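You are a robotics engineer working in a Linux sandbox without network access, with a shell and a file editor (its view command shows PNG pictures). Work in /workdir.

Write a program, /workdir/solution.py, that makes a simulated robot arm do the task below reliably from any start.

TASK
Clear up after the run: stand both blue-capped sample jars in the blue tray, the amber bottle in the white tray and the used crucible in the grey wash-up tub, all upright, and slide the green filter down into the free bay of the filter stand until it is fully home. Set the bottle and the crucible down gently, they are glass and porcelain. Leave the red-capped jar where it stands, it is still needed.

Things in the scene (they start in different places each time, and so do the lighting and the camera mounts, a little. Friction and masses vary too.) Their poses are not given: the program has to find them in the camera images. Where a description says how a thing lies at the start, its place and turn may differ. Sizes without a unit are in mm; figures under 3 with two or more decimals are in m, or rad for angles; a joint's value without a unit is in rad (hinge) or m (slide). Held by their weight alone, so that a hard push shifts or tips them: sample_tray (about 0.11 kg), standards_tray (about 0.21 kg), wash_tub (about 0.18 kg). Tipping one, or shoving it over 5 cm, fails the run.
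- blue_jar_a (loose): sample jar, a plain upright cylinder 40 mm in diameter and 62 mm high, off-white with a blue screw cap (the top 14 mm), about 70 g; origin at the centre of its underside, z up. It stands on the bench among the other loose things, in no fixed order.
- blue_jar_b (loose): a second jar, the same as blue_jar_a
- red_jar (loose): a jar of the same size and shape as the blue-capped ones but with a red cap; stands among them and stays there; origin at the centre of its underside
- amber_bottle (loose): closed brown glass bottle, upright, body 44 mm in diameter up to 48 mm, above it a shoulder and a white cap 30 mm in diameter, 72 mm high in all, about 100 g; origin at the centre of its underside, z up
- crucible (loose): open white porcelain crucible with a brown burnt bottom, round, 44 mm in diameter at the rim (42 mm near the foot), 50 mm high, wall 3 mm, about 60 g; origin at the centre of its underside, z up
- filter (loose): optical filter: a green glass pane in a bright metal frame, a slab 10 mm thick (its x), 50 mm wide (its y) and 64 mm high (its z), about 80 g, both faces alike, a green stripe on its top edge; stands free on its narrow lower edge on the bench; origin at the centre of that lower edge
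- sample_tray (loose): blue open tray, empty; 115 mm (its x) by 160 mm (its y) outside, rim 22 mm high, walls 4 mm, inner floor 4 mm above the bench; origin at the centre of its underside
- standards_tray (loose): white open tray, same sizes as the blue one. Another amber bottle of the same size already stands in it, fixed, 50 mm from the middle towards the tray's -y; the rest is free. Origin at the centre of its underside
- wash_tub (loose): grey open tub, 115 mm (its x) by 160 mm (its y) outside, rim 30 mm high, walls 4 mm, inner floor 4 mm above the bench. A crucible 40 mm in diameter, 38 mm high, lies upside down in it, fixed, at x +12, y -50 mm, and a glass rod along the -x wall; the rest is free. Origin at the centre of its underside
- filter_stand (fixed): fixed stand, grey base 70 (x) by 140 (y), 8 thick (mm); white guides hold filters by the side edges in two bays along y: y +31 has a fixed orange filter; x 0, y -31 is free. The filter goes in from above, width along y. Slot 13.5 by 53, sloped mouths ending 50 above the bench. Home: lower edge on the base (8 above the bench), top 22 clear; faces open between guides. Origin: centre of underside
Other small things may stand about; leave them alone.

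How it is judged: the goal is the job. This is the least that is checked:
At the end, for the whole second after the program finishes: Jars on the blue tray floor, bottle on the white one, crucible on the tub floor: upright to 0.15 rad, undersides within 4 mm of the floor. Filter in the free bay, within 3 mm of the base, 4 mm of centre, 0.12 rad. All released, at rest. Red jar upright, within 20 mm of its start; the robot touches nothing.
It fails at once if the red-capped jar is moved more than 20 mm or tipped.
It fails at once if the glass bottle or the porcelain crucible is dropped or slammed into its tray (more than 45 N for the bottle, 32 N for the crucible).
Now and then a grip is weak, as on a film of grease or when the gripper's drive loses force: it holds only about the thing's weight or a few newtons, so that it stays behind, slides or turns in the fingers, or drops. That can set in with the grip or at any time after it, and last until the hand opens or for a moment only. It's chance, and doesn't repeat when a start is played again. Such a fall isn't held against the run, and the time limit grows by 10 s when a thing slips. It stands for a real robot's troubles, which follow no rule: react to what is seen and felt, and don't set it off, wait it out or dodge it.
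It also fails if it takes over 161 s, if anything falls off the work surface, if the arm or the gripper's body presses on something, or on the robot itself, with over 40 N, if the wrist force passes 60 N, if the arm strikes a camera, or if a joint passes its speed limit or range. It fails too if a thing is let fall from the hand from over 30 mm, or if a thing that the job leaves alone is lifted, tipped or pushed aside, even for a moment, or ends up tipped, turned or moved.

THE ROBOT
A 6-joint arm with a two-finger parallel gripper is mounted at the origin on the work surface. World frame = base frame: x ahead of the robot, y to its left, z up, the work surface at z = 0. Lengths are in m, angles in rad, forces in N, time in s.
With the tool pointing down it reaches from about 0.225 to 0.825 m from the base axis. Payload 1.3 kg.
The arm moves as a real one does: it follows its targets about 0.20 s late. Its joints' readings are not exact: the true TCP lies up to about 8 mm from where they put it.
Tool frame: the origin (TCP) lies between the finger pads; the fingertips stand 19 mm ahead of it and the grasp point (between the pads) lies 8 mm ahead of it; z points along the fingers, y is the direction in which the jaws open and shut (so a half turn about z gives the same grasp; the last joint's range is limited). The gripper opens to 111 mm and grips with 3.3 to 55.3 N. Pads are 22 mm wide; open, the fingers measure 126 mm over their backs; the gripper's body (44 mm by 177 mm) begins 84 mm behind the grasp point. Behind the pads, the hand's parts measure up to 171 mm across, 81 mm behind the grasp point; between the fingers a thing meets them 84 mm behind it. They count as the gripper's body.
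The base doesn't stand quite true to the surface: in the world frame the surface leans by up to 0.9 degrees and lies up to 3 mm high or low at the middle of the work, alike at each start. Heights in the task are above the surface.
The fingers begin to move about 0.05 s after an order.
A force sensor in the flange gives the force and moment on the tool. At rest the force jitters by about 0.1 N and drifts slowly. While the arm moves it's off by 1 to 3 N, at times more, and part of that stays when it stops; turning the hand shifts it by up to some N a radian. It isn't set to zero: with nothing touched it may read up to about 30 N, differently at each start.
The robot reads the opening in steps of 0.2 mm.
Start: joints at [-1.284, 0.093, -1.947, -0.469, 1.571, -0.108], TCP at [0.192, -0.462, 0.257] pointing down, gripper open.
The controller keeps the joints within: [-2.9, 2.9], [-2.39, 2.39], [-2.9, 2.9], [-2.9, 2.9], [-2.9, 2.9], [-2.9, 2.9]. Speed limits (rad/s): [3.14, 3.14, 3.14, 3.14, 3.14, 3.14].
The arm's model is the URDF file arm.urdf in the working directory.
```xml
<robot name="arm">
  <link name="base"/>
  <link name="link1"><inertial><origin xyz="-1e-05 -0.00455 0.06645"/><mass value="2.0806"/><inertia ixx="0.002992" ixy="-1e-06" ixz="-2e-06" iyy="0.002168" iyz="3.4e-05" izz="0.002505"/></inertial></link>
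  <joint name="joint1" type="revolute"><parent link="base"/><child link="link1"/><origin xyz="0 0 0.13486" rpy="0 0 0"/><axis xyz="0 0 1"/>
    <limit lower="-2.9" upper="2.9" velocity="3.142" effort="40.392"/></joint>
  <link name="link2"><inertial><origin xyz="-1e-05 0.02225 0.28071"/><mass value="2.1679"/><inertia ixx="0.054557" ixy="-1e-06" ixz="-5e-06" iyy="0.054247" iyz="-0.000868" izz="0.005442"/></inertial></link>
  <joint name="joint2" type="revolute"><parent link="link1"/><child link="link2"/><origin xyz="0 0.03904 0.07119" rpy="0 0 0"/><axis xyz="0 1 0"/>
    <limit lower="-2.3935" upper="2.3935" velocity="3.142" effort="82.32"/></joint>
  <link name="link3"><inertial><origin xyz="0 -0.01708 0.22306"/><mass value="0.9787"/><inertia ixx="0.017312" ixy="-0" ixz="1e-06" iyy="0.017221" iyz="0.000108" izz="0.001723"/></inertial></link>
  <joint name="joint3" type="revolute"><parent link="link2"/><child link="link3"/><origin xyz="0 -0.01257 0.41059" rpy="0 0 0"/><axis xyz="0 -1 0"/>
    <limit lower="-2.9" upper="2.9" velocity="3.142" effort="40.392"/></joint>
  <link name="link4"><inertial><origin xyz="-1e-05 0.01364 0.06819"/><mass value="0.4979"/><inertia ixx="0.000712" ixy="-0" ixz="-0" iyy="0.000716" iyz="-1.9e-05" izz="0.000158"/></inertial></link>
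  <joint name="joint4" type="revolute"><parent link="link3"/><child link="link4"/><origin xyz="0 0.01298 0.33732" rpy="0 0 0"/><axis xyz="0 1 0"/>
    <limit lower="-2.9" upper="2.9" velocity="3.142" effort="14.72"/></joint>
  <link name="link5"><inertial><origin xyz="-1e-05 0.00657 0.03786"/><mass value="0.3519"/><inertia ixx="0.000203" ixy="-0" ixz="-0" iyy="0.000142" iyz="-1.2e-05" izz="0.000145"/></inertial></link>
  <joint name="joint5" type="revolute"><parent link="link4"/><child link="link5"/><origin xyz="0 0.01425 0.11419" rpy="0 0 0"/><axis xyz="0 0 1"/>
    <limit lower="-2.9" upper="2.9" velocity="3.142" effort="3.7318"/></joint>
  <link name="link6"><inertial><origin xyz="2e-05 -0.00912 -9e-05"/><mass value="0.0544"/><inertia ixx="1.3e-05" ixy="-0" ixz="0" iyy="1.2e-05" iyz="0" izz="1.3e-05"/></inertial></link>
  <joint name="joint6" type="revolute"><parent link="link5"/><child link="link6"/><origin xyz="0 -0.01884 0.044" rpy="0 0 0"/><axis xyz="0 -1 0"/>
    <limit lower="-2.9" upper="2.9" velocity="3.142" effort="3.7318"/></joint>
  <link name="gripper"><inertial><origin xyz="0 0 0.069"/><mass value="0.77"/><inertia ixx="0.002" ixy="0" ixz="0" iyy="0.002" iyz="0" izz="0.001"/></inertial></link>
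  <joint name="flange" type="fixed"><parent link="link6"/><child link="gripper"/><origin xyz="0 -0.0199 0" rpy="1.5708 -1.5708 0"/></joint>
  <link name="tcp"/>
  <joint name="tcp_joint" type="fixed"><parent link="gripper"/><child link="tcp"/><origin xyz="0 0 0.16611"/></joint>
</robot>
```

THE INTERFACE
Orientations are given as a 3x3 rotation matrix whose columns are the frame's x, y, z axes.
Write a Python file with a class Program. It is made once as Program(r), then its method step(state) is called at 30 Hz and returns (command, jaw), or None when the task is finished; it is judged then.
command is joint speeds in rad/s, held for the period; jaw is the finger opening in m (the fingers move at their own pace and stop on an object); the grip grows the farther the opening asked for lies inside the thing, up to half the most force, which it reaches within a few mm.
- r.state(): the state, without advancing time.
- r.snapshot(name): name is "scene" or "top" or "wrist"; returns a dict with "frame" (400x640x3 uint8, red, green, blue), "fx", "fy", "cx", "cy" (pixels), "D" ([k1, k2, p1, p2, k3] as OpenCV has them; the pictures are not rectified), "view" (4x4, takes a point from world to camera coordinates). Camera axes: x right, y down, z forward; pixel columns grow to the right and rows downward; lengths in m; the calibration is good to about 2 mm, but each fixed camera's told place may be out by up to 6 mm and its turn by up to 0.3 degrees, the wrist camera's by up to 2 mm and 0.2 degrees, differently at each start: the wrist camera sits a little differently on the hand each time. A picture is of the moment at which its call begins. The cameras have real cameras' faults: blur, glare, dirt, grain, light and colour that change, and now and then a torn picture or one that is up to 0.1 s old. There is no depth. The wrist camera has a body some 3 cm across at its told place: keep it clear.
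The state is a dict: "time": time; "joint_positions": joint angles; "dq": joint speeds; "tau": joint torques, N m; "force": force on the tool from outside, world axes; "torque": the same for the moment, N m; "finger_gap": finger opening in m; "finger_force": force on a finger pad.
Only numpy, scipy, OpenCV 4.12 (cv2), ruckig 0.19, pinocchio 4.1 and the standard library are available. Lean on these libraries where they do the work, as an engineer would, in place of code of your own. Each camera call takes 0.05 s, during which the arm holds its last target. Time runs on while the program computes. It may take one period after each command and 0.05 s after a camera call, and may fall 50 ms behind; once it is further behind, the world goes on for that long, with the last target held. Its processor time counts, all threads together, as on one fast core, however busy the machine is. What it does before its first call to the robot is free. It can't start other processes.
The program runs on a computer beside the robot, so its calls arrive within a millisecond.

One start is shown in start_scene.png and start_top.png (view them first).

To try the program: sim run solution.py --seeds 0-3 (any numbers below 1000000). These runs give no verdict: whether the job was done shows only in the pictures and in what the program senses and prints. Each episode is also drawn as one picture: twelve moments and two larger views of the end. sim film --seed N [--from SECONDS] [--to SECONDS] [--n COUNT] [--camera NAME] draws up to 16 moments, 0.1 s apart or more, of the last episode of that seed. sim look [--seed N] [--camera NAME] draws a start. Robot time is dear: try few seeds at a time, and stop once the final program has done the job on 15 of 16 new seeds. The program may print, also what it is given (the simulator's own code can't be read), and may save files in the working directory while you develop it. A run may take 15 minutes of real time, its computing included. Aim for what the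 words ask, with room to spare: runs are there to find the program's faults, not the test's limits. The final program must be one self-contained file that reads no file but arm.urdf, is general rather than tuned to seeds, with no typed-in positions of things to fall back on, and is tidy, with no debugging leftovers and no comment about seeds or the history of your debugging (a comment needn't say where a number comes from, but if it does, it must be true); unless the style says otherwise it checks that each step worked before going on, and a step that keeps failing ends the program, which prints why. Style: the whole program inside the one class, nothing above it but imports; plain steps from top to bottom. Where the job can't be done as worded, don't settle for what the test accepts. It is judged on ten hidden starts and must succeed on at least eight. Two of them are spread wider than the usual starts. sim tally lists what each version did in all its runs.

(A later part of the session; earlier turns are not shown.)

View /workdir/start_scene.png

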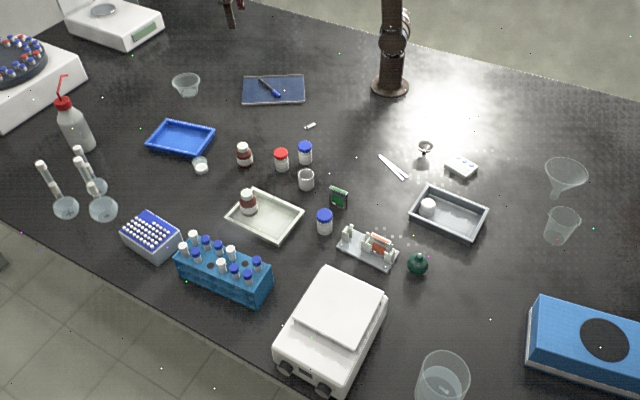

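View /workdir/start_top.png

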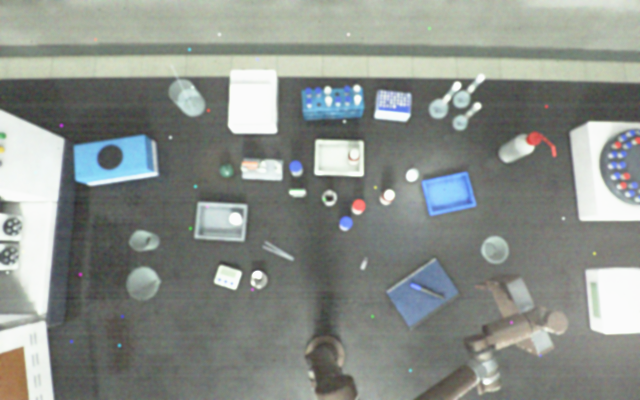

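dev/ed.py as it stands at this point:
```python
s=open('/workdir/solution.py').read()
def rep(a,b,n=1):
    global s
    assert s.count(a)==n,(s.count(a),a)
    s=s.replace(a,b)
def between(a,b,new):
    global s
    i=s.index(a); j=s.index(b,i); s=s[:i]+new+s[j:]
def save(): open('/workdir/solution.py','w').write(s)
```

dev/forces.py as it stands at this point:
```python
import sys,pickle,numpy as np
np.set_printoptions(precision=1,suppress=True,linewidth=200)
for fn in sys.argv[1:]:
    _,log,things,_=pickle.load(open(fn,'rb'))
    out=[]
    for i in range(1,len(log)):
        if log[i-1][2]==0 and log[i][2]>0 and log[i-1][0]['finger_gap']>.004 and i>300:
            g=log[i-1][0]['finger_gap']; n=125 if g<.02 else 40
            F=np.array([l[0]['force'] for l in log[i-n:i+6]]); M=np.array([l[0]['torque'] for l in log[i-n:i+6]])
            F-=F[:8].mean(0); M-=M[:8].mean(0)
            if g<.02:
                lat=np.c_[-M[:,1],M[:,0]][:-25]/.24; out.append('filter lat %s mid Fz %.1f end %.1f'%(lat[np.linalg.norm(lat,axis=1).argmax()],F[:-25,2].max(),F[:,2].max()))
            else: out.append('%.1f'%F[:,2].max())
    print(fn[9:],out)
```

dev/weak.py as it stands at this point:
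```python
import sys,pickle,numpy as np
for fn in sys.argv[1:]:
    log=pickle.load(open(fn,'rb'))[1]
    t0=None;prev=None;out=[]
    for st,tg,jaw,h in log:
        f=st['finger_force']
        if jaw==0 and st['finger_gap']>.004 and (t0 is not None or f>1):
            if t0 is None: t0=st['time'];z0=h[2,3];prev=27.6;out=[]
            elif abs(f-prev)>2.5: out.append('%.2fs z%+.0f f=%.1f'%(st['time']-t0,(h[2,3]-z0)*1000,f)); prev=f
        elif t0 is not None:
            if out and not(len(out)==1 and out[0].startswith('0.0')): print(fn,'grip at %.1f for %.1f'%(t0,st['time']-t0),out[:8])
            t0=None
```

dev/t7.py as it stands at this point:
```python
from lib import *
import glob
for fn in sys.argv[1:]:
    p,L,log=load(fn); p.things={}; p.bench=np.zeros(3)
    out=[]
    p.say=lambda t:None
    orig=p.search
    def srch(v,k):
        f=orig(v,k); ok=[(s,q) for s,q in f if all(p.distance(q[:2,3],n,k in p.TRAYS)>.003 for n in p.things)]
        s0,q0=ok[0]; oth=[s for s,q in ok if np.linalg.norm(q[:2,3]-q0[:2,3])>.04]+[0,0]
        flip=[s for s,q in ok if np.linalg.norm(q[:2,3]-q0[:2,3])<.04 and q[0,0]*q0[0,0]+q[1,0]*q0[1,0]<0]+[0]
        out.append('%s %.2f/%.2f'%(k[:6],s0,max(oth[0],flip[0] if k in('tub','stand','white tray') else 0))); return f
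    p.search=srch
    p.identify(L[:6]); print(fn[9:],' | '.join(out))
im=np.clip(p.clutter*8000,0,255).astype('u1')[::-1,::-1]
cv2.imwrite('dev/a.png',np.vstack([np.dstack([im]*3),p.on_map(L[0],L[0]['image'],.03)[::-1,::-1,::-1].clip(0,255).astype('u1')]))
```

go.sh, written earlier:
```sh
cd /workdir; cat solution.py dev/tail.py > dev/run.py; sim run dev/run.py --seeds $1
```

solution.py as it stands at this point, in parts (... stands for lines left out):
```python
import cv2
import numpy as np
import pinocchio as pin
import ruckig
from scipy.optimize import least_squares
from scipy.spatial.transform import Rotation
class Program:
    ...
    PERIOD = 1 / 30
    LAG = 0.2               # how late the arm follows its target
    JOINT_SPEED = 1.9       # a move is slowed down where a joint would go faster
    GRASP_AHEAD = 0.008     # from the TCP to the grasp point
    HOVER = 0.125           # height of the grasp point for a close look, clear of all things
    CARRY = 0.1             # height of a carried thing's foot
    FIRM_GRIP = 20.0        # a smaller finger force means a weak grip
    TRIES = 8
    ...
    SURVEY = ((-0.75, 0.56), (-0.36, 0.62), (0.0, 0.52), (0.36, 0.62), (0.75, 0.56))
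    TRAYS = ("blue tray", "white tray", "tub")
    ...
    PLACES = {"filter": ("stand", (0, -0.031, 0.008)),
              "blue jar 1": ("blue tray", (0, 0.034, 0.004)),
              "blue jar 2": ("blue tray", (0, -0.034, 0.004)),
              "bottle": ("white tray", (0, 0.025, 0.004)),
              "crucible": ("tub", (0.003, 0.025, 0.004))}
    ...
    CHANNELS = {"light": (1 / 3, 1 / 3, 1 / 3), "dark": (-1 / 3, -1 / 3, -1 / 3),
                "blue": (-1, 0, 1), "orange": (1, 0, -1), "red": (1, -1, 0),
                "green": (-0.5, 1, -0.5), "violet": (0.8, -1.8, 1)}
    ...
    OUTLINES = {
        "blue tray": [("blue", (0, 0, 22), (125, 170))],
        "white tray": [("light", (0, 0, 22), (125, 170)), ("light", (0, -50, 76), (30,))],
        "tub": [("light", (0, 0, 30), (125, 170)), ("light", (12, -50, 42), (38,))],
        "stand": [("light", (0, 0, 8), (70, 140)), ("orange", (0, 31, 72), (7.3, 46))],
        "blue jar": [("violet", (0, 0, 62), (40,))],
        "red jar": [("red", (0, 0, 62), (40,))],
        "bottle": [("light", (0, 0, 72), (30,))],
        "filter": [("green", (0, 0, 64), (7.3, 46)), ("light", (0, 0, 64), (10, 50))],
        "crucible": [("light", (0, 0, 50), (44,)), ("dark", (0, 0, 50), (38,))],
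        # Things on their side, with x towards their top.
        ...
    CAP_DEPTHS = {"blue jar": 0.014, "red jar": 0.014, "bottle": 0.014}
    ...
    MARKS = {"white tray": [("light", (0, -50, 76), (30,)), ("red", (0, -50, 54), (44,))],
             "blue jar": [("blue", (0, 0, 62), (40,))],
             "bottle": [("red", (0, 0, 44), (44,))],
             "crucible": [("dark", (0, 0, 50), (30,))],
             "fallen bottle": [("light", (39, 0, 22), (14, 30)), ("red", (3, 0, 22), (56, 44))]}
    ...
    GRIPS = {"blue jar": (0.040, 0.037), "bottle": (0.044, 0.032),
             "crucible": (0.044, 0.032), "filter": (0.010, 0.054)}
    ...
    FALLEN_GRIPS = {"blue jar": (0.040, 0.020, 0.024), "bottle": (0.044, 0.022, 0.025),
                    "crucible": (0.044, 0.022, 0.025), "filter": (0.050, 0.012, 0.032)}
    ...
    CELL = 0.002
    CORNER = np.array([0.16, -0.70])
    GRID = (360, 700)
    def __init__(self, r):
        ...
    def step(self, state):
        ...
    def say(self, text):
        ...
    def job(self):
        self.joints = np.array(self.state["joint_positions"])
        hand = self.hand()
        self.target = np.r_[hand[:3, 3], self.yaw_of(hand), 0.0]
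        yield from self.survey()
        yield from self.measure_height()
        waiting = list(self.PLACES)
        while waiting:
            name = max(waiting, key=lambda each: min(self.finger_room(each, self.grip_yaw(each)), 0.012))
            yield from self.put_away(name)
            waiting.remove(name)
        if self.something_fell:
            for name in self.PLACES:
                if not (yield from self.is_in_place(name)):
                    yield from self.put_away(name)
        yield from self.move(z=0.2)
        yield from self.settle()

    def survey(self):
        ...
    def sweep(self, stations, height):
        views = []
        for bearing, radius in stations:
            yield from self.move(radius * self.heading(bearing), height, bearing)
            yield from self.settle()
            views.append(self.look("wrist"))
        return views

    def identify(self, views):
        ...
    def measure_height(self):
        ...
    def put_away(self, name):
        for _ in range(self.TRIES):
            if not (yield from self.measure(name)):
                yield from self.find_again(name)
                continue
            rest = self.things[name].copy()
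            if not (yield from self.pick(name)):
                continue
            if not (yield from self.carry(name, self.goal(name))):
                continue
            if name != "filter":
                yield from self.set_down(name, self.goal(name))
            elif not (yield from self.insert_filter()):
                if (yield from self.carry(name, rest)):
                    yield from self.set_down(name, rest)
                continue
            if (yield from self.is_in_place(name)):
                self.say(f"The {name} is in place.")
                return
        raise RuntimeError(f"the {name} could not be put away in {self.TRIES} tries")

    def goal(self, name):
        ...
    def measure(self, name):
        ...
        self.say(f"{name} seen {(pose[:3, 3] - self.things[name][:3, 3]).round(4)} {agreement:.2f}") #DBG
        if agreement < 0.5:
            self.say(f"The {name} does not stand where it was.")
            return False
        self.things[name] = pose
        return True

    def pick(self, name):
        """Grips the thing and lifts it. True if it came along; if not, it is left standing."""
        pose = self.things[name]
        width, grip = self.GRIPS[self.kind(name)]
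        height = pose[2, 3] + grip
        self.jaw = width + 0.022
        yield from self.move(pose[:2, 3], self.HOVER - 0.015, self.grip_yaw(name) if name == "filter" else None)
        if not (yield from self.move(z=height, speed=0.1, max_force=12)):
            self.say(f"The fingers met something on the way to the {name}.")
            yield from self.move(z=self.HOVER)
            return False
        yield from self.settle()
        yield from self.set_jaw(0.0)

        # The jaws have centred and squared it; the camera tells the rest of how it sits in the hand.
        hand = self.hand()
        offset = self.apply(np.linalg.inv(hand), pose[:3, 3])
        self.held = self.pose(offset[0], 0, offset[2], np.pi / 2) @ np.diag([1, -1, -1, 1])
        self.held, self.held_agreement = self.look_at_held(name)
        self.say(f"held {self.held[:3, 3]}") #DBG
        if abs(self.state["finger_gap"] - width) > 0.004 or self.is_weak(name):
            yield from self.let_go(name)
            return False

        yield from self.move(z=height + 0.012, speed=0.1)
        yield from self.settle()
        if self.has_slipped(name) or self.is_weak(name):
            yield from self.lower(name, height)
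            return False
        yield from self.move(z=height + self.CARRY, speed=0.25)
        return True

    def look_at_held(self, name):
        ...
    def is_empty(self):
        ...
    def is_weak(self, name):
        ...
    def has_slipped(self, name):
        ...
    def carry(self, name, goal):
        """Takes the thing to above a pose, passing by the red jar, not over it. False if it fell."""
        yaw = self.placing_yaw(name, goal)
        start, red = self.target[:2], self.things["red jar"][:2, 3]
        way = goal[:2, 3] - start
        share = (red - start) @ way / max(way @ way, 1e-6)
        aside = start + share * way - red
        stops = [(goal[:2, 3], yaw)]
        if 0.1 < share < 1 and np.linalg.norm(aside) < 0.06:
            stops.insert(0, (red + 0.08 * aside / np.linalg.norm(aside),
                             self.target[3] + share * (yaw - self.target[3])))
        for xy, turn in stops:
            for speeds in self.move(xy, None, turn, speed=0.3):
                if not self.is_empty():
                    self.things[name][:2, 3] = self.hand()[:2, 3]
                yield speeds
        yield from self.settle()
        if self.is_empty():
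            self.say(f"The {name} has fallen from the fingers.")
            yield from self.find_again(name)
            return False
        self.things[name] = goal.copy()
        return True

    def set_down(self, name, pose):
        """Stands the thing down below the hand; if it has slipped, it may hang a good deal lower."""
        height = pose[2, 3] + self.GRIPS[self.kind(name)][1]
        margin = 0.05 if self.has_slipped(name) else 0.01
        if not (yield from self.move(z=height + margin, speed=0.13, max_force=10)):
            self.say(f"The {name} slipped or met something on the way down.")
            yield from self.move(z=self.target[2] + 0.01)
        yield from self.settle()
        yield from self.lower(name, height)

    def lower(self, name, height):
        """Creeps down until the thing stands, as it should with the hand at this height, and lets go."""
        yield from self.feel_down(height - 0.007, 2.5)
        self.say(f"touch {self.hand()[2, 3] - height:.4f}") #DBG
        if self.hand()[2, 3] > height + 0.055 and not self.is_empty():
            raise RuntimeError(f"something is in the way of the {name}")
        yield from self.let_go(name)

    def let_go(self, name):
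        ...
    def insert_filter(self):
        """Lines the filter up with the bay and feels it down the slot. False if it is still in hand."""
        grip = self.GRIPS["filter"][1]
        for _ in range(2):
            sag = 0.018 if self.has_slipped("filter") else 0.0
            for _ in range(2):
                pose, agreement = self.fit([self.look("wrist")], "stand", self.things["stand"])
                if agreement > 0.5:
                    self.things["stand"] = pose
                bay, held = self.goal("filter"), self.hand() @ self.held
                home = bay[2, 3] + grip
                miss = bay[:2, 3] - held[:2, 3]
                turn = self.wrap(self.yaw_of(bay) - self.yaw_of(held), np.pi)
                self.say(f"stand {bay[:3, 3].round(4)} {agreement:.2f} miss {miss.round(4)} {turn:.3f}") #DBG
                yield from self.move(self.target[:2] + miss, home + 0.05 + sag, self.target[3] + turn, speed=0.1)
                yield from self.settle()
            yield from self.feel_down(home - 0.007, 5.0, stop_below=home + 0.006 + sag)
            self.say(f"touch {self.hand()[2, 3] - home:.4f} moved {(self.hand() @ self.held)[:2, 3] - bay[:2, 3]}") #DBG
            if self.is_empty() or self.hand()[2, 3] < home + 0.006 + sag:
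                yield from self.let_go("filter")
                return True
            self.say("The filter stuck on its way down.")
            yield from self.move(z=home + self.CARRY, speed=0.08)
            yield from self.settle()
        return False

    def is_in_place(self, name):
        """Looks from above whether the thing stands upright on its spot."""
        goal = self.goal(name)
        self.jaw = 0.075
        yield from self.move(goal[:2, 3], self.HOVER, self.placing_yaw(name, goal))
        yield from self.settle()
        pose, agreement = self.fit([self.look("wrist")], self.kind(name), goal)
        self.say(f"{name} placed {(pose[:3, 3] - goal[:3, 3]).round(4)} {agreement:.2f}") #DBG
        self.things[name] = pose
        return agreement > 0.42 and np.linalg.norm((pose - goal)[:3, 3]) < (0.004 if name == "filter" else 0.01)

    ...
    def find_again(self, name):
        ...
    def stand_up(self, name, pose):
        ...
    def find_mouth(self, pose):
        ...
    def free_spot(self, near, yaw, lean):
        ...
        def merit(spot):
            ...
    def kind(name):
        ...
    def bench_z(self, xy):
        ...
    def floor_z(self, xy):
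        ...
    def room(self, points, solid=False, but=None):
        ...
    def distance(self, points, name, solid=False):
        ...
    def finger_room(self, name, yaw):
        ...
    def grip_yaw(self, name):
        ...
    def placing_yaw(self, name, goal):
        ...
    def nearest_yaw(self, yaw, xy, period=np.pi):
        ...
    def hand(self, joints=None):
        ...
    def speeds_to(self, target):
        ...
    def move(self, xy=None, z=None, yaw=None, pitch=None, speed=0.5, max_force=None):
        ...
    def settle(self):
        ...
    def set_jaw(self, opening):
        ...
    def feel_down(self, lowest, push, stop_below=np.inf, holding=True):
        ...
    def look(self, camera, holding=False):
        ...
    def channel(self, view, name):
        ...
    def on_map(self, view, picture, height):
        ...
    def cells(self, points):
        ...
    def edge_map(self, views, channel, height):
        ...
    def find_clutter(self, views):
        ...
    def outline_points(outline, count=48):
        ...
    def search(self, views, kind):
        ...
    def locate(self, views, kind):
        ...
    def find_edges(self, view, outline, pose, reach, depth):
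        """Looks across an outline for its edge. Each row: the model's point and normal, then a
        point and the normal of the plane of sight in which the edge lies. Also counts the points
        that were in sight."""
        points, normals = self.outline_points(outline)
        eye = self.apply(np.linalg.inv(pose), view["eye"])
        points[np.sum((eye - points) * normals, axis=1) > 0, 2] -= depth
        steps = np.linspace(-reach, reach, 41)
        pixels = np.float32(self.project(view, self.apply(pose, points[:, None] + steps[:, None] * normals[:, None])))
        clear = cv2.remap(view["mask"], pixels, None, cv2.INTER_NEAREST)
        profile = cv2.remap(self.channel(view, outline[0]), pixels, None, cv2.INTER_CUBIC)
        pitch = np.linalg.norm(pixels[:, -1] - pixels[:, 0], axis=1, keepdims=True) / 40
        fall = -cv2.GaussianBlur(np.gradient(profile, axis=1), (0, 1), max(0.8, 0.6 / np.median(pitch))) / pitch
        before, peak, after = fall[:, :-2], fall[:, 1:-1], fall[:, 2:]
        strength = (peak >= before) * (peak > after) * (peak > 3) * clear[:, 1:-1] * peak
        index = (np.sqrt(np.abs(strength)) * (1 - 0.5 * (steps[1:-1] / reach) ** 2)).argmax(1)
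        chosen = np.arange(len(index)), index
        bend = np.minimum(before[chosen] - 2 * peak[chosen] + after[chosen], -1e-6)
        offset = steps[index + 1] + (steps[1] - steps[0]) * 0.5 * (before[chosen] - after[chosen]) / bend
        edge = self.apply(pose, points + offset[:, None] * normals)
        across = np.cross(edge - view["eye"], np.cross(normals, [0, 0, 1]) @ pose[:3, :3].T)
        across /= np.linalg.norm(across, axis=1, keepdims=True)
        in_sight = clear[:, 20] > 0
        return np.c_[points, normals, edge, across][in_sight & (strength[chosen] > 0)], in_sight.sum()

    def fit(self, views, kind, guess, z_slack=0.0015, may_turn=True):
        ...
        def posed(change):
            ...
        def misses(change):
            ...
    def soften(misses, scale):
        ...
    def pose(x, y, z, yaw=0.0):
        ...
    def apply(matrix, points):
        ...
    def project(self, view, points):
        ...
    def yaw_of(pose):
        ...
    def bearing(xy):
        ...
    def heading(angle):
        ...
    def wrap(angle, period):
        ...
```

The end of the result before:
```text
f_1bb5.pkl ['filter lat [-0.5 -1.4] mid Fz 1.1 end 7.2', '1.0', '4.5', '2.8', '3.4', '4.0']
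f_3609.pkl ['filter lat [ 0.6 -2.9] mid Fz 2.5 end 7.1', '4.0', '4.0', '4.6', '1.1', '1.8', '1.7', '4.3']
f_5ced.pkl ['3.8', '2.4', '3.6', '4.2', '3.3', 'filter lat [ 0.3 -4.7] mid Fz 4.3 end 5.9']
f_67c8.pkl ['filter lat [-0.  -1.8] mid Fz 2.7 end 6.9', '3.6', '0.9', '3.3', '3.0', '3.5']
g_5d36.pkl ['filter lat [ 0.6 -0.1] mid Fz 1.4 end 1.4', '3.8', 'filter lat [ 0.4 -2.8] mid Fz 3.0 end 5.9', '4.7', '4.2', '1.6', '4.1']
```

```bash
cd /workdir/dev; python - <<'E'
from ed import *
rep('''                miss = bay[:2, 3] - held[:2, 3]
''','''                # Aim a little towards the outer guide: its mouth is wider than the divider's.
                miss = bay[:2, 3] - 0.002 * bay[:2, 1] - held[:2, 3]
''')
save()
E
cd ..; F='9\.. s\] .* \[(\|8\.. s\] .* \[(\|is in place'; bash dev/go.sh 18-21 h | grep -v "$F"; python dev/forces.py dev/data/h_*;python dev/weak.py dev/data/h_*; python dev/t7.py dev/data/h_*
```

```text
seed 18: ran (83.86 s, 3.76 s of it while the program computed)
  peaks (forces smoothed over 0.04 s; joint_speed as a share of its limit): {'wrist_N': 7.01, 'joint_speed': 0.6}
  printed:
    dev/data/h_3677.pkl
    [  9.3 s] bench [ 0.0098 -0.0118 -0.0051]
    [ 14.8 s] rise 0.0009 0.84
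    [ 17.2 s] filter seen [-0.001  -0.0001  0.0001] 1.00
    [ 19.3 s] held [-0.0011  0.0009  0.0542]
    [ 20.3 s]   in hand [-0.0001 -0.     -0.    ] 0.55 gap 0.0099 f 27.6
    [ 22.8 s]   in hand [-0.0002 -0.      0.    ] 0.77 gap 0.0099 f 27.6
    [ 22.9 s] stand [0.5648 0.1346 0.0075] 0.81 miss [-0.0014 -0.0001] 0.000
    [ 24.1 s] stand [0.5645 0.1347 0.0076] 0.83 miss [-0.0004  0.0001] 0.001
    [ 28.7 s] touch 0.0009 moved [ 0.0012 -0.0016]
    [ 30.5 s] filter placed [ 0.0005 -0.0004  0.0001] 0.96
    [ 32.1 s] blue jar 1 seen [-0.0002 -0.0017 -0.0001] 0.88
    [ 34.4 s] held [0.     0.0009 0.0372]
    [ 35.4 s]   in hand [0.0001 0.0003 0.    ] 0.60 gap 0.0393 f 27.5
    [ 38.0 s]   in hand [-0.0003 -0.0005  0.0001] 0.80 gap 0.0393 f 27.5
    [ 41.0 s] touch 0.0010
    [ 42.7 s] blue jar 1 placed [ 0.0024 -0.0005 -0.0001] 0.81
    [ 44.8 s] blue jar 2 seen [ 0.0005 -0.0012 -0.0001] 0.71
    [ 47.1 s] held [0.     0.0009 0.0373]
    [ 48.1 s]   in hand [-0.0001 -0.0003  0.    ] 0.66 gap 0.0393 f 27.5
    [ 50.3 s]   in hand [-0.0027 -0.0007 -0.0002] 0.53 gap 0.0393 f 27.5
    [ 53.4 s] touch -0.0003
    [ 55.2 s] blue jar 2 placed [ 0.0018 -0.0011 -0.0001] 0.73
    [ 56.7 s] bottle seen [ 0.0011 -0.0015 -0.    ] 0.98
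    [ 59.1 s] held [0.0002 0.0004 0.0321]
    [ 60.0 s]   in hand [ 0.0001 -0.0002 -0.    ] 0.93 gap 0.0433 f 27.6
    [ 62.8 s]   in hand [-0.0002 -0.0001 -0.0001] 0.70 gap 0.0433 f 27.6
    [ 65.8 s] touch 0.0006
    [ 67.5 s] bottle placed [ 0.0013 -0.0003 -0.0001] 0.96
    [ 70.2 s] crucible seen [ 0.0007 -0.0013  0.    ] 1.00
    [ 72.6 s] held [-0.0009  0.0004  0.032 ]
    [ 73.6 s]   in hand [ 0.     -0.0002 -0.0001] 0.79 gap 0.0422 f 27.5
    [ 76.8 s]   in hand [ 0.0001 -0.0001 -0.0001] 0.77 gap 0.0422 f 27.5
    [ 79.7 s] touch 0.0018
    [ 81.5 s] crucible placed [ 0.0027 -0.0001  0.0001] 0.99
    [ 82.6 s] Job done.
seed 19: ran (88.92 s, 3.88 s of it while the program computed)
  peaks (forces smoothed over 0.04 s; joint_speed as a share of its limit): {'wrist_N': 7.02, 'joint_speed': 0.6}
  printed:
    dev/data/h_1412.pkl
    [  9.3 s] bench [ 0.0099 -0.0106 -0.007 ]
    [ 15.0 s] rise 0.0021 0.86
    [ 18.4 s] filter seen [-0.0002  0.0012  0.0001] 1.00
    [ 20.5 s] held [-0.0011 -0.0002  0.0542]
    [ 21.5 s]   in hand [ 0.0001  0.0001 -0.    ] 0.80 gap 0.0099 f 27.6
    [ 26.2 s]   in hand [-0.0005 -0.0003 -0.    ] 0.76 gap 0.0099 f 27.6
    [ 26.3 s] stand [0.5279 0.2184 0.0058] 0.84 miss [-0.0006  0.001 ] 0.002
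    [ 27.5 s] stand [0.5276 0.2183 0.0059] 0.89 miss [-0.0001 -0.0016] -0.002
    [ 32.3 s] touch 0.0009 moved [ 0.0016 -0.0017]
    [ 34.0 s] filter placed [ 0.0004 -0.0008  0.0002] 0.96
    [ 35.5 s] blue jar 1 seen [-0.0017 -0.0014 -0.0001] 0.81
    [ 37.8 s] held [-0.0001 -0.0009  0.0374]
    [ 38.8 s]   in hand [-0.0001  0.      0.0001] 1.00 gap 0.0393 f 27.5
    [ 42.0 s]   in hand [-0.0029 -0.0002 -0.0001] 0.55 gap 0.0393 f 27.5
    [ 45.0 s] touch 0.0004
    [ 46.7 s] blue jar 1 placed [ 0.0001 -0.0026 -0.0001] 0.58
    [ 49.4 s] blue jar 2 seen [-0.0014 -0.0013 -0.0001] 0.96
    [ 51.7 s] held [-0.0008 -0.0006  0.0373]
    [ 52.6 s]   in hand [-0.0002 -0.0002  0.0002] 1.00 gap 0.0393 f 27.5
    [ 56.2 s]   in hand [-0.0001 -0.      0.0001] 0.94 gap 0.0393 f 27.5
    [ 59.1 s] touch 0.0018
    [ 60.8 s] blue jar 2 placed [ 0.0005 -0.0034 -0.0001] 0.67
    [ 63.8 s] bottle seen [-0.0015 -0.0004 -0.    ] 1.00
    [ 66.2 s] held [-0.0018 -0.0008  0.0321]
    [ 67.3 s]   in hand [-0.0001 -0.     -0.    ] 0.98 gap 0.0433 f 27.6
    [ 69.9 s]   in hand [ 0.0002  0.     -0.    ] 0.77 gap 0.0433 f 27.6
    [ 73.0 s] touch 0.0009
    [ 74.7 s] bottle placed [ 0.0009 -0.      0.    ] 0.81
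    [ 76.1 s] crucible seen [-0.0027 -0.0015  0.    ] 1.00
    [ 78.5 s] held [ 0.0002 -0.0008  0.0321]
    [ 79.7 s]   in hand [ 0.0002 -0.0001 -0.0001] 0.80 gap 0.0427 f 27.6
    [ 81.9 s]   in hand [ 0.0001 -0.0004  0.0002] 0.79 gap 0.0420 f 27.6
    [ 84.8 s] touch 0.0021
    [ 86.5 s] crucible placed [-0.0003  0.0039  0.    ] 0.98
    [ 87.6 s] Job done.
seed 20: ran (86.42 s, 3.88 s of it while the program computed)
  peaks (forces smoothed over 0.04 s; joint_speed as a share of its limit): {'wrist_N': 6.9, 'joint_speed': 0.61}
  printed:
    dev/data/h_d393.pkl
    [  9.2 s] bench [ 0.0047 -0.0088 -0.0031]
    [ 15.4 s] rise 0.0014 0.91
    [ 17.7 s] filter seen [-0.0007  0.0002  0.0002] 1.00
    [ 19.8 s] held [-0.0006  0.0007  0.0542]
    [ 20.8 s]   in hand [0. 0. 0.] 1.00 gap 0.0099 f 27.6
    [ 24.4 s]   in hand [-0.0001 -0.0002 -0.    ] 0.80 gap 0.0099 f 27.6
    [ 24.5 s] stand [ 0.6927 -0.0902  0.01  ] 0.88 miss [-0.0006 -0.0011] 0.005
    [ 25.7 s] stand [ 0.6924 -0.0894  0.0101] 0.91 miss [-0.0005  0.0008] -0.007
    [ 30.2 s] touch 0.0030 moved [ 0.0019 -0.0018]
    [ 31.9 s] filter placed [ 0.0006 -0.0015  0.0002] 0.95
    [ 33.5 s] blue jar 1 seen [ 0.0004 -0.0015 -0.0001] 0.94
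    [ 35.8 s] held [0.0007 0.0004 0.0373]
    [ 36.8 s]   in hand [ 0.0001 -0.      0.0001] 1.00 gap 0.0393 f 27.5
    [ 40.5 s]   in hand [-0.0006  0.0007  0.    ] 0.80 gap 0.0393 f 27.5
    [ 43.6 s] touch 0.0006
    [ 45.4 s] blue jar 1 placed [ 0.0021  0.0005 -0.0001] 0.88
    [ 47.0 s] blue jar 2 seen [ 0.001  -0.0005 -0.0001] 0.85
    [ 49.4 s] held [0.0002 0.0004 0.0374]
    [ 50.4 s]   in hand [-0.0002  0.0002  0.0002] 1.00 gap 0.0393 f 27.5
    [ 53.2 s]   in hand [-0.0001 -0.      0.0002] 0.97 gap 0.0393 f 27.5
    [ 56.2 s] touch 0.0013
    [ 57.9 s] blue jar 2 placed [ 0.0024  0.0001 -0.0001] 0.77
    [ 60.1 s] bottle seen [ 0.001  -0.0007 -0.    ] 1.00
    [ 62.5 s] held [ 0.0006 -0.      0.0321]
    [ 63.4 s]   in hand [ 0.0001 -0.0001 -0.    ] 1.00 gap 0.0433 f 27.6
    [ 65.8 s]   in hand [-0.0001  0.     -0.0001] 0.66 gap 0.0433 f 27.6
    [ 68.7 s] touch 0.0014
    [ 70.4 s] bottle placed [ 0.0009 -0.0003 -0.0001] 0.85
    [ 73.0 s] crucible seen [-0.0009 -0.0006  0.    ] 0.99
    [ 75.4 s] held [-0.0004  0.0003  0.032 ]
    [ 76.5 s]   in hand [ 0.0001 -0.0002 -0.0001] 0.85 gap 0.0433 f 27.6
    [ 79.2 s]   in hand [-0.     -0.0002 -0.0001] 0.86 gap 0.0433 f 27.6
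    [ 82.3 s] touch 0.0010
    [ 84.0 s] crucible placed [ 0.003  -0.0001  0.    ] 0.98
    [ 85.1 s] Job done.
seed 21: ran (87.73 s, 3.97 s of it while the program computed)
  peaks (forces smoothed over 0.04 s; joint_speed as a share of its limit): {'wrist_N': 4.67, 'joint_speed': 0.62}
  printed:
    dev/data/h_8971.pkl
    [  9.3 s] bench [ 0.0009 -0.0078 -0.002 ]
    [ 15.8 s] rise 0.0029 0.77
    [ 19.0 s] filter seen [-0.0018  0.0006 -0.    ] 1.00
    [ 21.1 s] held [-0.0016  0.0006  0.0541]
    [ 22.0 s]   in hand [-0.0002  0.0002 -0.    ] 0.71 gap 0.0099 f 27.6
    [ 25.4 s]   in hand [-0.      0.0001 -0.    ] 0.71 gap 0.0099 f 27.6
    [ 25.6 s] stand [ 0.6305 -0.2741  0.0114] 0.82 miss [-0.0002  0.    ] 0.000
    [ 26.7 s] stand [ 0.6303 -0.2737  0.0116] 0.87 miss [-0.0005  0.0004] 0.001
    [ 31.1 s] touch 0.0030 moved [ 0.0018 -0.0026]
    [ 32.8 s] filter placed [ 0.0014 -0.0016  0.0002] 0.95
    [ 34.9 s] blue jar 1 seen [-0.0006  0.0014 -0.0001] 0.98
    [ 37.2 s] held [0.     0.0002 0.0374]
    [ 38.2 s]   in hand [0.     0.     0.0002] 1.00 gap 0.0393 f 27.5
    [ 42.0 s]   in hand [ 0.0004 -0.0005  0.0001] 0.82 gap 0.0393 f 27.5
    [ 45.4 s] touch -0.0010
    [ 47.1 s] blue jar 1 placed [ 0.0024  0.0015 -0.0001] 0.69
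    [ 49.0 s] blue jar 2 seen [-0.0005  0.0015 -0.0001] 0.79
    [ 51.3 s] held [0.     0.0002 0.0374]
    [ 52.2 s]   in hand [0.0001 0.0001 0.0002] 1.00 gap 0.0393 f 27.5
    [ 55.2 s]   in hand [ 0.0001 -0.0001  0.0002] 0.97 gap 0.0393 f 27.5
    [ 58.3 s] touch 0.0004
    [ 60.0 s] blue jar 2 placed [ 0.0025  0.001  -0.0001] 0.71
    [ 62.2 s] bottle seen [-0.0029  0.0021 -0.    ] 1.00
    [ 64.6 s] held [0.0001 0.0002 0.0321]
    [ 65.7 s]   in hand [ 0.0002 -0.0001 -0.0001] 0.93 gap 0.0433 f 27.5
    [ 68.1 s]   in hand [ 0.      0.0003 -0.0001] 0.75 gap 0.0433 f 27.5
    [ 71.3 s] touch -0.0010
    [ 73.0 s] bottle placed [ 0.0013 -0.0038  0.    ] 0.50
    [ 74.6 s] crucible seen [-0.0009  0.0018  0.    ] 1.00
    [ 76.9 s] held [0.0007 0.0003 0.032 ]
    [ 77.9 s]   in hand [ 0.0002 -0.0002 -0.0001] 0.83 gap 0.0433 f 27.6
    [ 80.8 s]   in hand [ 0.001  -0.0001 -0.0001] 0.82 gap 0.0433 f 27.6
    [ 83.7 s] touch 0.0020
    [ 85.4 s] crucible placed [ 0.0025 -0.0001  0.    ] 0.98
    [ 86.4 s] Job done.
seed 18 drawn, picture: /workdir/pics/film_25_18.png
seed 19 drawn, picture: /workdir/pics/film_25_19.png
seed 20 drawn, picture: /workdir/pics/film_25_20.png
seed 21 drawn, picture: /workdir/pics/film_25_21.png
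4 run
h_1412.pkl ['filter lat [0.1 0.1] mid Fz 0.8 end 8.1', '3.4', '2.8', '3.4', '3.4']
h_3677.pkl ['filter lat [-0.1 -0.1] mid Fz 1.3 end 7.7', '4.4', '3.2', '3.8', '3.4']
h_8971.pkl ['filter lat [ 0.  -0.3] mid Fz 0.9 end 6.2', '4.3', '4.3', '4.2', '3.8']
h_d393.pkl ['filter lat [-0.2  0.1] mid Fz 1.0 end 7.3', '4.0', '4.4', '4.5', '4.1']
dev/data/h_1412.pkl grip at 78.2 for 6.5 ['2.33s z+98 f=11.6', '2.37s z+99 f=6.2', '2.53s z+103 f=27.6']
h_1412.pkl blue t 0.81/0.46 | tub 0.81/0.30 | white  0.49/0.08 | stand 0.77/0.44 | blue j 0.78/0.78 | blue j 0.78/0.41 | red ja 0.88/0.27 | bottle 0.47/0.18 | filter 0.59/0.21 | crucib 0.71/0.09
h_3677.pkl blue t 0.82/0.42 | tub 0.69/0.28 | white  0.34/0.14 | stand 0.71/0.37 | blue j 0.73/0.72 | blue j 0.72/0.25 | red ja 0.77/0.32 | bottle 0.39/0.19 | filter 0.49/0.26 | crucib 0.55/0.27
h_8971.pkl blue t 0.88/0.47 | tub 0.77/0.30 | white  0.55/0.05 | stand 0.79/0.55 | blue j 0.82/0.75 | blue j 0.75/0.37 | red ja 0.82/0.30 | bottle 0.48/0.19 | filter 0.42/0.19 | crucib 0.61/0.27
h_d393.pkl blue t 0.83/0.42 | tub 0.77/0.37 | white  0.61/0.11 | stand 0.74/0.46 | blue j 0.84/0.79 | blue j 0.79/0.39 | red ja 0.90/0.30 | bottle 0.55/0.25 | filter 0.62/0.20 | crucib 0.62/0.27
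```

```bash
cd /workdir/dev; python - <<'E'
from ed import *
rep('''        yield from self.settle()
        pose, agreement = self.fit([self.look("wrist")], self.kind(name), self.things[name])
''','''        pose, agreement = yield from self.inspect(name, self.things[name])
''')
rep('''        yield from self.settle()
        pose, agreement = self.fit([self.look("wrist")], self.kind(name), goal)
''','''        pose, agreement = yield from self.inspect(name, goal)
''')
rep('''    def pick(self''','''    def inspect(self, name, guess):
        """Fits a thing below the hand; if in doubt, again with the camera straight above it."""
        yield from self.settle()
        view = self.look("wrist")
        first = self.fit([view], self.kind(name), guess)
        if first[1] > 0.65:
            return first
        yield from self.move(self.target[:2] + guess[:2, 3] - view["eye"][:2])
        yield from self.settle()
        second = self.fit([self.look("wrist")], self.kind(name), guess)
        return max(first, second, key=lambda each: each[1])

    def pick(self''')
rep('''        return agreement > 0.42 and np.linalg.norm((pose - goal)[:3, 3]) < (0.004 if name == "filter" else 0.01)
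''','''        miss = np.linalg.norm((pose - goal)[:3, 3])
        in_place = agreement > 0.5 and miss < (0.004 if name == "filter" else 0.01)
        self.say(f"The {name} is in place, {1000 * miss:.0f} mm from its spot." if in_place
                 else f"The {name} is not in place.")
        return in_place
''')
rep('''                self.say(f"The {name} is in place.")
''','')
rep('''        yield from self.move(pose[:2, 3], self.HOVER - 0.015, self.grip_yaw(name) if name == "filter" else None)
''','''        yaw = self.grip_yaw(name) if name == "filter" else None
        yield from self.move(pose[:2, 3], self.HOVER - 0.015, yaw)
        if np.linalg.norm(self.hand()[:2, 3] - pose[:2, 3]) > 0.005:
            yield from self.settle()
''')
rep('''        pixels = np.float32(self.project(view, self.apply(pose, points[:, None] + steps[:, None] * normals[:, None])))
''','''        lines = points[:, None] + steps[:, None] * normals[:, None]
        pixels = np.float32(self.project(view, self.apply(pose, lines)))
''')
rep('''            self.say(f"The {name} slipped or met something on the way down.")
''','''            self.say(f"The {name} slipped or met something on the way down.")
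''')
rep('''        if self.hand()[2, 3] > height + 0.055 and not self.is_empty():
''','''        if self.is_empty():
            self.something_fell = True
        elif self.hand()[2, 3] > height + 0.055:
''')
save()
E
cd ..; cp solution.py dev/master.py; grep -v '#DBG' dev/master.py > solution.py; awk 'length>120' solution.py; wc -l solution.py; sed -n '/room for the fingers/,$p' solution.py
```

```text
860 solution.py
    # ------------------------------------------------------------------ room for the fingers

    @staticmethod
    def kind(name):
        return name.rstrip(" 12")

    def bench_z(self, xy):
        return self.bench[:2] @ xy + self.bench[2]

    def floor_z(self, xy):
        if self.distance(xy, "stand") == 0:
            return self.bench_z(xy) + 0.008
        in_tray = any(self.distance(xy, tray, solid=True) == 0 for tray in self.TRAYS)
        return self.bench_z(xy) + 0.004 * in_tray

    def room(self, points, solid=False, but=None):
        """How far points (x, y) lie from all things but one, and from the clutter."""
        return np.min([self.distance(points, name, solid) for name in self.things if name != but]
                      + [self.clutter[self.cells(points)] + 0.005], axis=0)

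    def distance(self, points, name, solid=False):
        """How far points (x, y) lie outside the named thing, seen from above."""
        pose = self.things[name]
        local = (points - pose[:2, 3]) @ pose[:2, :2]
        distances = []
        for _, centre, size in self.OUTLINES[self.kind(name)]:
            offset = np.abs(local - np.array(centre[:2]) / 1000)
            if len(size) == 1:
                distances.append(np.linalg.norm(offset, axis=-1) - 0.022)
                continue
            beyond = offset - np.array(size) / 2000
            distances.append(np.linalg.norm(np.maximum(beyond, 0), axis=-1))
            if name in self.TRAYS and not solid:
                distances[-1] += np.maximum(-beyond.max(axis=-1) - 0.009, 0)
        return np.min(distances, axis=0)

    def finger_room(self, name, yaw):
        """How far the open fingers keep from everything else when they go down around a thing."""
        half = self.GRIPS[self.kind(name)][0] / 2
        fingers = np.array([(x, side * (half + y)) for x in (-0.013, 0, 0.013) for y in (0.011, 0.027)
                            for side in (-1, 1)])
        points = self.things[name][:2, 3] + fingers @ self.pose(0, 0, 0, yaw)[:2, :2].T
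        return self.room(points, but=name).min()

    def grip_yaw(self, name):
        """The hand's yaw for a grip: across the filter's faces, else where the fingers have room."""
        pose = self.things[name]
        if name == "filter":
            return self.nearest_yaw(self.yaw_of(pose) + np.pi / 2, pose[:2, 3])
        yaws = self.bearing(pose[:2, 3]) + np.linspace(-np.pi / 2, np.pi / 2, 25)
        return max(yaws, key=lambda yaw: min(self.finger_room(name, yaw), 0.025) - 0.002 * abs(yaw - self.target[3]))

    def placing_yaw(self, name, goal):
        """Jaws across the holder; at the stand, with the camera above the orange filter if it can."""
        yaw = self.yaw_of(goal) + np.pi / 2
        if name != "filter":
            yaw = self.target[3] + self.wrap(yaw - self.target[3], np.pi)
        return self.nearest_yaw(yaw, goal[:2, 3], 2 * np.pi)

    def nearest_yaw(self, yaw, xy, period=np.pi):
        """An equal yaw that keeps the last joint well within its range."""
        bearing = self.bearing(xy)
        turn = self.wrap(yaw - bearing, period)
        return bearing + (turn if abs(turn) < 2.5 else self.wrap(turn, np.pi))

    # ------------------------------------------------------------------ moving

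    def hand(self, joints=None):
        """The tool frame, moved to the grasp point, by the joints' readings or for given joints."""
        joints = np.array(self.state["joint_positions"]) if joints is None else joints
        pin.framesForwardKinematics(self.model, self.data, joints)
        return self.data.oMf[self.tcp].homogeneous @ self.pose(0, 0, self.GRASP_AHEAD)

    def speeds_to(self, target):
        """Joint speeds that bring the arm's target to a hand pose in one period."""
        turn = Rotation.from_euler("ZYX", [target[3], target[4], np.pi]).as_matrix()
        joints = self.joints.copy()
        for _ in range(4):
            hand = self.hand(joints)
            error = np.r_[target[:3] - hand[:3, 3], pin.log3(turn @ hand[:3, :3].T)]
            jacobian = pin.computeFrameJacobian(self.model, self.data, joints, self.tcp,
                                                pin.LOCAL_WORLD_ALIGNED)
            joints += np.linalg.solve(jacobian, error)
        speeds = (joints - self.joints) / self.PERIOD
        if np.abs(joints).max() > 2.85 or np.abs(speeds).max() > 3.0:
            raise RuntimeError(f"the hand pose {np.round(target, 2)} is out of reach")
        self.joints, self.target = joints, np.array(target)
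        return speeds

    def move(self, xy=None, z=None, yaw=None, pitch=None, speed=0.5, max_force=None):
        """Moves the hand in a straight line. With max_force it is guarded: it stops, and gives
        False, at a greater push or when a gripped thing slips out."""
        goal = self.target.copy()
        for index, value in ((slice(2), xy), (2, z), (3, yaw), (4, pitch)):
            if value is not None:
                goal[index] = value
        order = ruckig.InputParameter(5)
        order.current_position, order.target_position = self.target, goal
        order.max_velocity = [speed] * 3 + [1.5, 1.0]
        order.max_acceleration = [1.2] * 3 + [4.0, 3.0]
        order.max_jerk = [10.0] * 3 + [30.0, 20.0]
        order.synchronization = ruckig.Synchronization.Phase
        path = ruckig.Trajectory(5)
        ruckig.Ruckig(5).calculate(order, path)
        free, gap = np.array(self.state["force"]), self.state["finger_gap"]
        time, pace = 0.0, 1.0
        while time < path.duration + (self.LAG if max_force else 0):
            lost = self.jaw == 0 and self.state["finger_gap"] < max(gap - 0.003, 0.004)
            if max_force and (lost or np.linalg.norm(self.state["force"] - free) > max_force):
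                yield self.speeds_to(np.r_[self.hand()[:3, 3], self.target[3:]])
                return False
            time += pace * self.PERIOD
            speeds = self.speeds_to(path.at_time(min(time, path.duration))[0])
            pace = min(1.0, pace * self.JOINT_SPEED / max(np.abs(speeds).max(), 1e-6))
            yield speeds
        return True

    def settle(self):
        """Waits until the arm has caught up with its target."""
        still = 0
        for tick in range(30):
            yield np.zeros(6)
            still = still + 1 if np.abs(self.state["dq"]).max() < 0.015 else 0
            if tick >= 8 and still >= 3:
                return

    def set_jaw(self, opening):
        """Opens or shuts the jaws and waits for them to stop."""
        self.jaw = opening
        gaps = []
        while len(gaps) < 45 and (len(gaps) < 8 or np.ptp(gaps[-4:]) > 0.0003):
            yield np.zeros(6)
            gaps.append(self.state["finger_gap"])

    def feel_down(self, lowest, push, stop_below=np.inf, holding=True):
        """Creeps down, giving way sideways, until it feels a push from below (once under stop_below),
        reaches lowest, loses what it holds or makes no headway."""
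        forces, heights = [], []
        for _ in range(4):
            yield np.zeros(6)
            forces.append(self.state["force"])
        free = np.mean(forces, axis=0)
        while self.target[2] > lowest and not (holding and self.is_empty()):
            forces.append(self.state["force"])
            heights.append(self.hand()[2, 3])
            force = np.mean(forces[-2:], axis=0) - free
            near = heights[-1] < stop_below
            if (near and force[2] > push) or (len(heights) > 75 and heights[-75] - heights[-1] < 0.001):
                return
            side = np.clip(0.0015 * (force[:2] - np.clip(force[:2], -1.2, 1.2)), -0.006, 0.006)
            down = 0.008 if near else 0.014 * np.clip(1.3 - force[2] / 4, -0.5, 1)
            yield self.speeds_to(self.target + np.r_[side, -down, 0, 0] * self.PERIOD)

    # ------------------------------------------------------------------ seeing

    def look(self, camera, holding=False):
        """The median of three pictures, rectified and white-balanced, with the gripper masked."""
        shots = [self.robot.snapshot(camera) for _ in range(3)]
        shot = shots[-1]
        a, b, c = (each["frame"] for each in shots)
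        frame = np.maximum(np.minimum(a, b), np.minimum(np.maximum(a, b), c))
        lens = np.array([[shot["fx"], 0, shot["cx"]], [0, shot["fy"], shot["cy"]], [0, 0, 1]])
        maps = cv2.initUndistortRectifyMap(lens, np.array(shot["D"]), None, lens, frame.shape[1::-1],
                                           cv2.CV_32FC1)
        sample = frame[:300:4, ::4].reshape(-1, 3) + 1.0
        tint = np.ptp(sample, axis=1) / sample.max(axis=1)
        grey = np.median(sample[tint <= np.quantile(tint, 0.6)], axis=0)
        image = cv2.remap(np.float32(frame), *maps, cv2.INTER_LINEAR) * np.float32(grey.mean() / grey)
        mask = cv2.remap(np.ones(frame.shape[:2], np.uint8), *maps, cv2.INTER_NEAREST)
        view = {"camera": camera, "image": image, "projection": lens @ shot["view"][:3],
                "eye": np.linalg.inv(shot["view"])[:3, 3]}
        if camera == "wrist":
            self.state = self.robot.state()
            mask[352:] = 0
            # Finger and carriage, each by two sections: (half width, height in the hand, thickness).
            for sections in (((0.010, -0.016 if holding else 0.011, 0.007), (0.015, -0.074, 0.020)),
                             ((0.016, -0.072, 0.036), (0.016, -0.084, 0.036))):
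                for side in (-1, 1):
                    corners = np.array([(x * half, side * (self.state["finger_gap"] / 2 + y * thick), z)
                                        for half, z, thick in sections for x in (-1, 1) for y in (0, 1)])
                    pixels = self.project(view, self.apply(self.hand(), corners))
                    cv2.fillConvexPoly(mask, cv2.convexHull(pixels.astype(np.int32)), 0)
        view["mask"] = cv2.erode(mask, np.ones((5, 5)), borderValue=0)
        return view

    def channel(self, view, name):
        if name not in view:
            view[name] = view["image"] @ np.float32(self.CHANNELS[name])
        return view[name]

    def on_map(self, view, picture, height):
        """A picture of a view, drawn on the map as if all in it were at this height."""
        plane = np.array([[0, self.CELL, self.CORNER[0]], [self.CELL, 0, self.CORNER[1]],
                          [0, 0, height], [0, 0, 1]])
        plane[2] += self.bench @ plane[[0, 1, 3]]
        return cv2.warpPerspective(picture, view["projection"] @ plane, self.GRID[::-1],
                                   flags=cv2.INTER_LINEAR | cv2.WARP_INVERSE_MAP)

    def cells(self, points):
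        index = np.round((points[:, :2] - self.CORNER) / self.CELL).astype(int)
        return tuple(np.clip(index, 0, np.array(self.GRID) - 1).T)

    def edge_map(self, views, channel, height):
        """Edge directions averaged over the views: only edges at this height add up."""
        total, count = np.zeros((2, *self.GRID), np.float32), np.zeros(self.GRID, np.float32)
        for view in views:
            picture = cv2.GaussianBlur(self.on_map(view, self.channel(view, channel), height), (0, 0), 1)
            mask = self.on_map(view, view["mask"], height)
            dx, dy = cv2.Sobel(picture, -1, 0, 1), cv2.Sobel(picture, -1, 1, 0)
            weight = mask / np.sqrt(dx * dx + dy * dy + 64 ** 2)
            total += dx * weight, dy * weight
            count += mask
        return total / np.maximum(count, 1.5)

    def find_clutter(self, views):
        """A map of the distance to anything unlisted that stands up from the bench in all views."""
        votes, count = np.zeros(self.GRID), np.zeros(self.GRID)
        for view in views:
            light, green, blue = (self.on_map(view, self.channel(view, name), 0.03)
                                  for name in ("light", "green", "blue"))
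            mask = self.on_map(view, view["mask"], 0.03)
            bright = cv2.morphologyEx(light, cv2.MORPH_TOPHAT, np.ones((41, 41))) > 30
            votes += mask * (bright | (green > 15) | (blue > 25))
            count += mask
        taken = np.argwhere(votes > 0.8 * np.maximum(count, 2))
        for name in self.things:
            taken = taken[self.distance(self.CORNER + self.CELL * taken, name, solid=True) > 0.012]
        free = np.ones(self.GRID, np.uint8)
        free[tuple(taken.T)] = 0
        return cv2.distanceTransform(cv2.medianBlur(free, 3), cv2.DIST_L2, 3) * self.CELL

    @staticmethod
    def outline_points(outline, count=48):
        """Points along an outline, in m, and its outward normals there."""
        _, centre, size = outline
        if len(size) == 1:
            angle = np.linspace(0, 2 * np.pi, count, endpoint=False)
            normals = np.c_[np.cos(angle), np.sin(angle), np.zeros(count)]
            return (normals * size[0] / 2 + centre) / 1000, normals
        points, normals = [], []
        for out, along in ((0, 1), (1, 0)):
            for side in (-1, 1):
                for share in np.linspace(-0.4, 0.4, max(5, round(count * size[along] / sum(size) / 2))):
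                    normals.append(side * np.eye(3)[out])
                    points.append(normals[-1] * size[out] / 2 + np.eye(3)[along] * share * size[along])
        return (np.array(points) + centre) / 1000, np.array(normals)

    def search(self, views, kind):
        """Likely poses of a kind of thing on the whole bench, as (score, pose), the best first."""
        outlines = self.OUTLINES[kind][:1] + self.MARKS.get(kind, self.OUTLINES[kind][1:])
        maps = [self.edge_map(views, channel, centre[2] / 1000) for channel, centre, _ in outlines]
        # The edges' flow into a shape is the sum of their divergence over its area.
        inflow = -cv2.Sobel(maps[0][0], -1, 0, 1) - cv2.Sobel(maps[0][1], -1, 1, 0)
        half = np.array(outlines[0][2]) / 2000 / self.CELL
        is_round = len(half) == 1
        reach = int(np.linalg.norm(half)) + 2
        x, y = np.mgrid[-reach:reach + 1, -reach:reach + 1]
        best, best_yaw = np.full(self.GRID, -np.inf, np.float32), np.zeros(self.GRID)
        for yaw in [0.0] if is_round else np.arange(0, np.pi, min(0.15, 2.5 / half.max())):
            if is_round:
                depth = half[0] - np.hypot(x, y)
            else:
                depth = np.minimum(half[0] - abs(x * np.cos(yaw) + y * np.sin(yaw)),
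                                   half[1] - abs(y * np.cos(yaw) - x * np.sin(yaw)))
            match = cv2.filter2D(inflow, -1, np.float32(np.clip(depth + 0.5, 0, 1)))
            best_yaw[match > best] = yaw
            best = np.maximum(best, match)
        samples = [self.outline_points(outline) for outline in outlines]
        found = []
        for _ in range(40):
            cell = np.unravel_index(best.argmax(), self.GRID)
            cv2.circle(best, (int(cell[1]), int(cell[0])), 10, -1e9, -1)
            xy = self.CORNER + self.CELL * np.array(cell)
            for flip in [0.0] if is_round else [0.0, np.pi]:
                pose = self.pose(*xy, self.bench_z(xy), best_yaw[cell] + flip)
                scores = []
                for edges, (points, normals) in zip(maps, samples):
                    rows, columns = self.cells(self.apply(pose, points))
                    scores.append(-np.sum(edges[:, rows, columns].T * (normals @ pose[:2, :3].T), 1).mean())
                found.append((float(np.prod(np.maximum(scores, 0.001)) ** (1 / len(scores))), pose))
        return sorted(found, key=lambda each: -each[0])

    def locate(self, views, kind):
        """The best (score, pose) for a kind of thing, leaving out the things already known."""
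        wrist_views = [view for view in views if view["camera"] == "wrist"]
        others = [name for name in self.things if (kind, name) != ("filter", "stand")]
        found = [(score, pose) for score, pose in self.search(views, kind)
                 if all(self.distance(pose[:2, 3], name, kind in self.TRAYS) > 0.003 for name in others)]
        checked = []
        for score, pose in found[:4]:
            pose, agreement = self.fit(wrist_views, kind, pose, z_slack=0.005)
            on_clutter = self.clutter[self.cells(pose[None, :2, 3])][0] == 0
            checked.append((score * (0.5 + agreement) * (0.5 if on_clutter else 1), pose))
        return max(checked, key=lambda each: each[0], default=(0.0, None))

    def find_edges(self, view, outline, pose, reach, depth):
        """Looks across an outline for its edge. Each row: the model's point and normal, then a
        point and the normal of the plane of sight in which the edge lies. Also counts the points
        that were in sight."""
        points, normals = self.outline_points(outline)
        eye = self.apply(np.linalg.inv(pose), view["eye"])
        points[np.sum((eye - points) * normals, axis=1) > 0, 2] -= depth
        steps = np.linspace(-reach, reach, 41)
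        lines = points[:, None] + steps[:, None] * normals[:, None]
        pixels = np.float32(self.project(view, self.apply(pose, lines)))
        clear = cv2.remap(view["mask"], pixels, None, cv2.INTER_NEAREST)
        profile = cv2.remap(self.channel(view, outline[0]), pixels, None, cv2.INTER_CUBIC)
        pitch = np.linalg.norm(pixels[:, -1] - pixels[:, 0], axis=1, keepdims=True) / 40
        fall = -cv2.GaussianBlur(np.gradient(profile, axis=1), (0, 1), max(0.8, 0.6 / np.median(pitch))) / pitch
        before, peak, after = fall[:, :-2], fall[:, 1:-1], fall[:, 2:]
        strength = (peak >= before) * (peak > after) * (peak > 3) * clear[:, 1:-1] * peak
        index = (np.sqrt(np.abs(strength)) * (1 - 0.5 * (steps[1:-1] / reach) ** 2)).argmax(1)
        chosen = np.arange(len(index)), index
        bend = np.minimum(before[chosen] - 2 * peak[chosen] + after[chosen], -1e-6)
        offset = steps[index + 1] + (steps[1] - steps[0]) * 0.5 * (before[chosen] - after[chosen]) / bend
        edge = self.apply(pose, points + offset[:, None] * normals)
        across = np.cross(edge - view["eye"], np.cross(normals, [0, 0, 1]) @ pose[:3, :3].T)
        across /= np.linalg.norm(across, axis=1, keepdims=True)
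        in_sight = clear[:, 20] > 0
        return np.c_[points, normals, edge, across][in_sight & (strength[chosen] > 0)], in_sight.sum()

    def fit(self, views, kind, guess, z_slack=0.0015, may_turn=True):
        """Refines a pose on the edges in the views. Also gives the share of the outlines that agrees."""
        outlines = self.OUTLINES[kind]
        turns = may_turn and len(outlines[0][2]) == 2

        def posed(change):
            pose = guess @ self.pose(0, 0, 0, change[3] * turns / 30)
            pose[:3, 3] += change[:3] / 1000
            return pose

        def misses(change):
            """In mm. The last unknown is how much glare and blur swell the outlines."""
            points = self.apply(posed(change), edges[:, :3] + edges[:, 3:6] * change[4] / 1000)
            return 1000 * np.sum((points - edges[:, 6:9]) * edges[:, 9:], axis=1)

        # Neighbouring edge points err alike, so the guess is given more weight than one of them.
        prior = np.array([0.03, 0.03, 0.002 / z_slack, 0.03, 2.0])
        change = np.zeros(5)
        for reach in (0.008, 0.004, 0.002):
            found = [self.find_edges(view, outline, posed(change), reach, self.CAP_DEPTHS.get(kind, 0.0))
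                     for view in views for outline in outlines]
            edges = np.vstack([rows for rows, _ in found])
            if len(edges) < 8:
                return guess.copy(), 0.0
            change = least_squares(lambda c: np.r_[self.soften(misses(c), reach * 250), prior * c], change).x
        return posed(change), np.sum(np.abs(misses(change)) < 1.0) / sum(count for _, count in found)

    # ------------------------------------------------------------------ geometry

    @staticmethod
    def soften(misses, scale):
        """Residuals whose squares make a Cauchy loss."""
        return np.sign(misses) * scale * np.sqrt(np.log1p((misses / scale) ** 2))

    @staticmethod
    def pose(x, y, z, yaw=0.0):
        cos, sin = np.cos(yaw), np.sin(yaw)
        return np.array([[cos, -sin, 0, x], [sin, cos, 0, y], [0, 0, 1, z], [0, 0, 0, 1]])

    @staticmethod
    def apply(matrix, points):
        return points @ matrix[:3, :3].T + matrix[:3, 3]

    def project(self, view, points):
        rays = self.apply(view["projection"], points)
        return rays[..., :2] / rays[..., 2:]

    @staticmethod
    def yaw_of(pose):
        return np.arctan2(pose[1, 0], pose[0, 0])

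    @staticmethod
    def bearing(xy):
        return np.arctan2(xy[1], xy[0])

    @staticmethod
    def heading(angle):
        return np.array([np.cos(angle), np.sin(angle)])

    @staticmethod
    def wrap(angle, period):
        return (angle + period / 2) % period - period / 2
```

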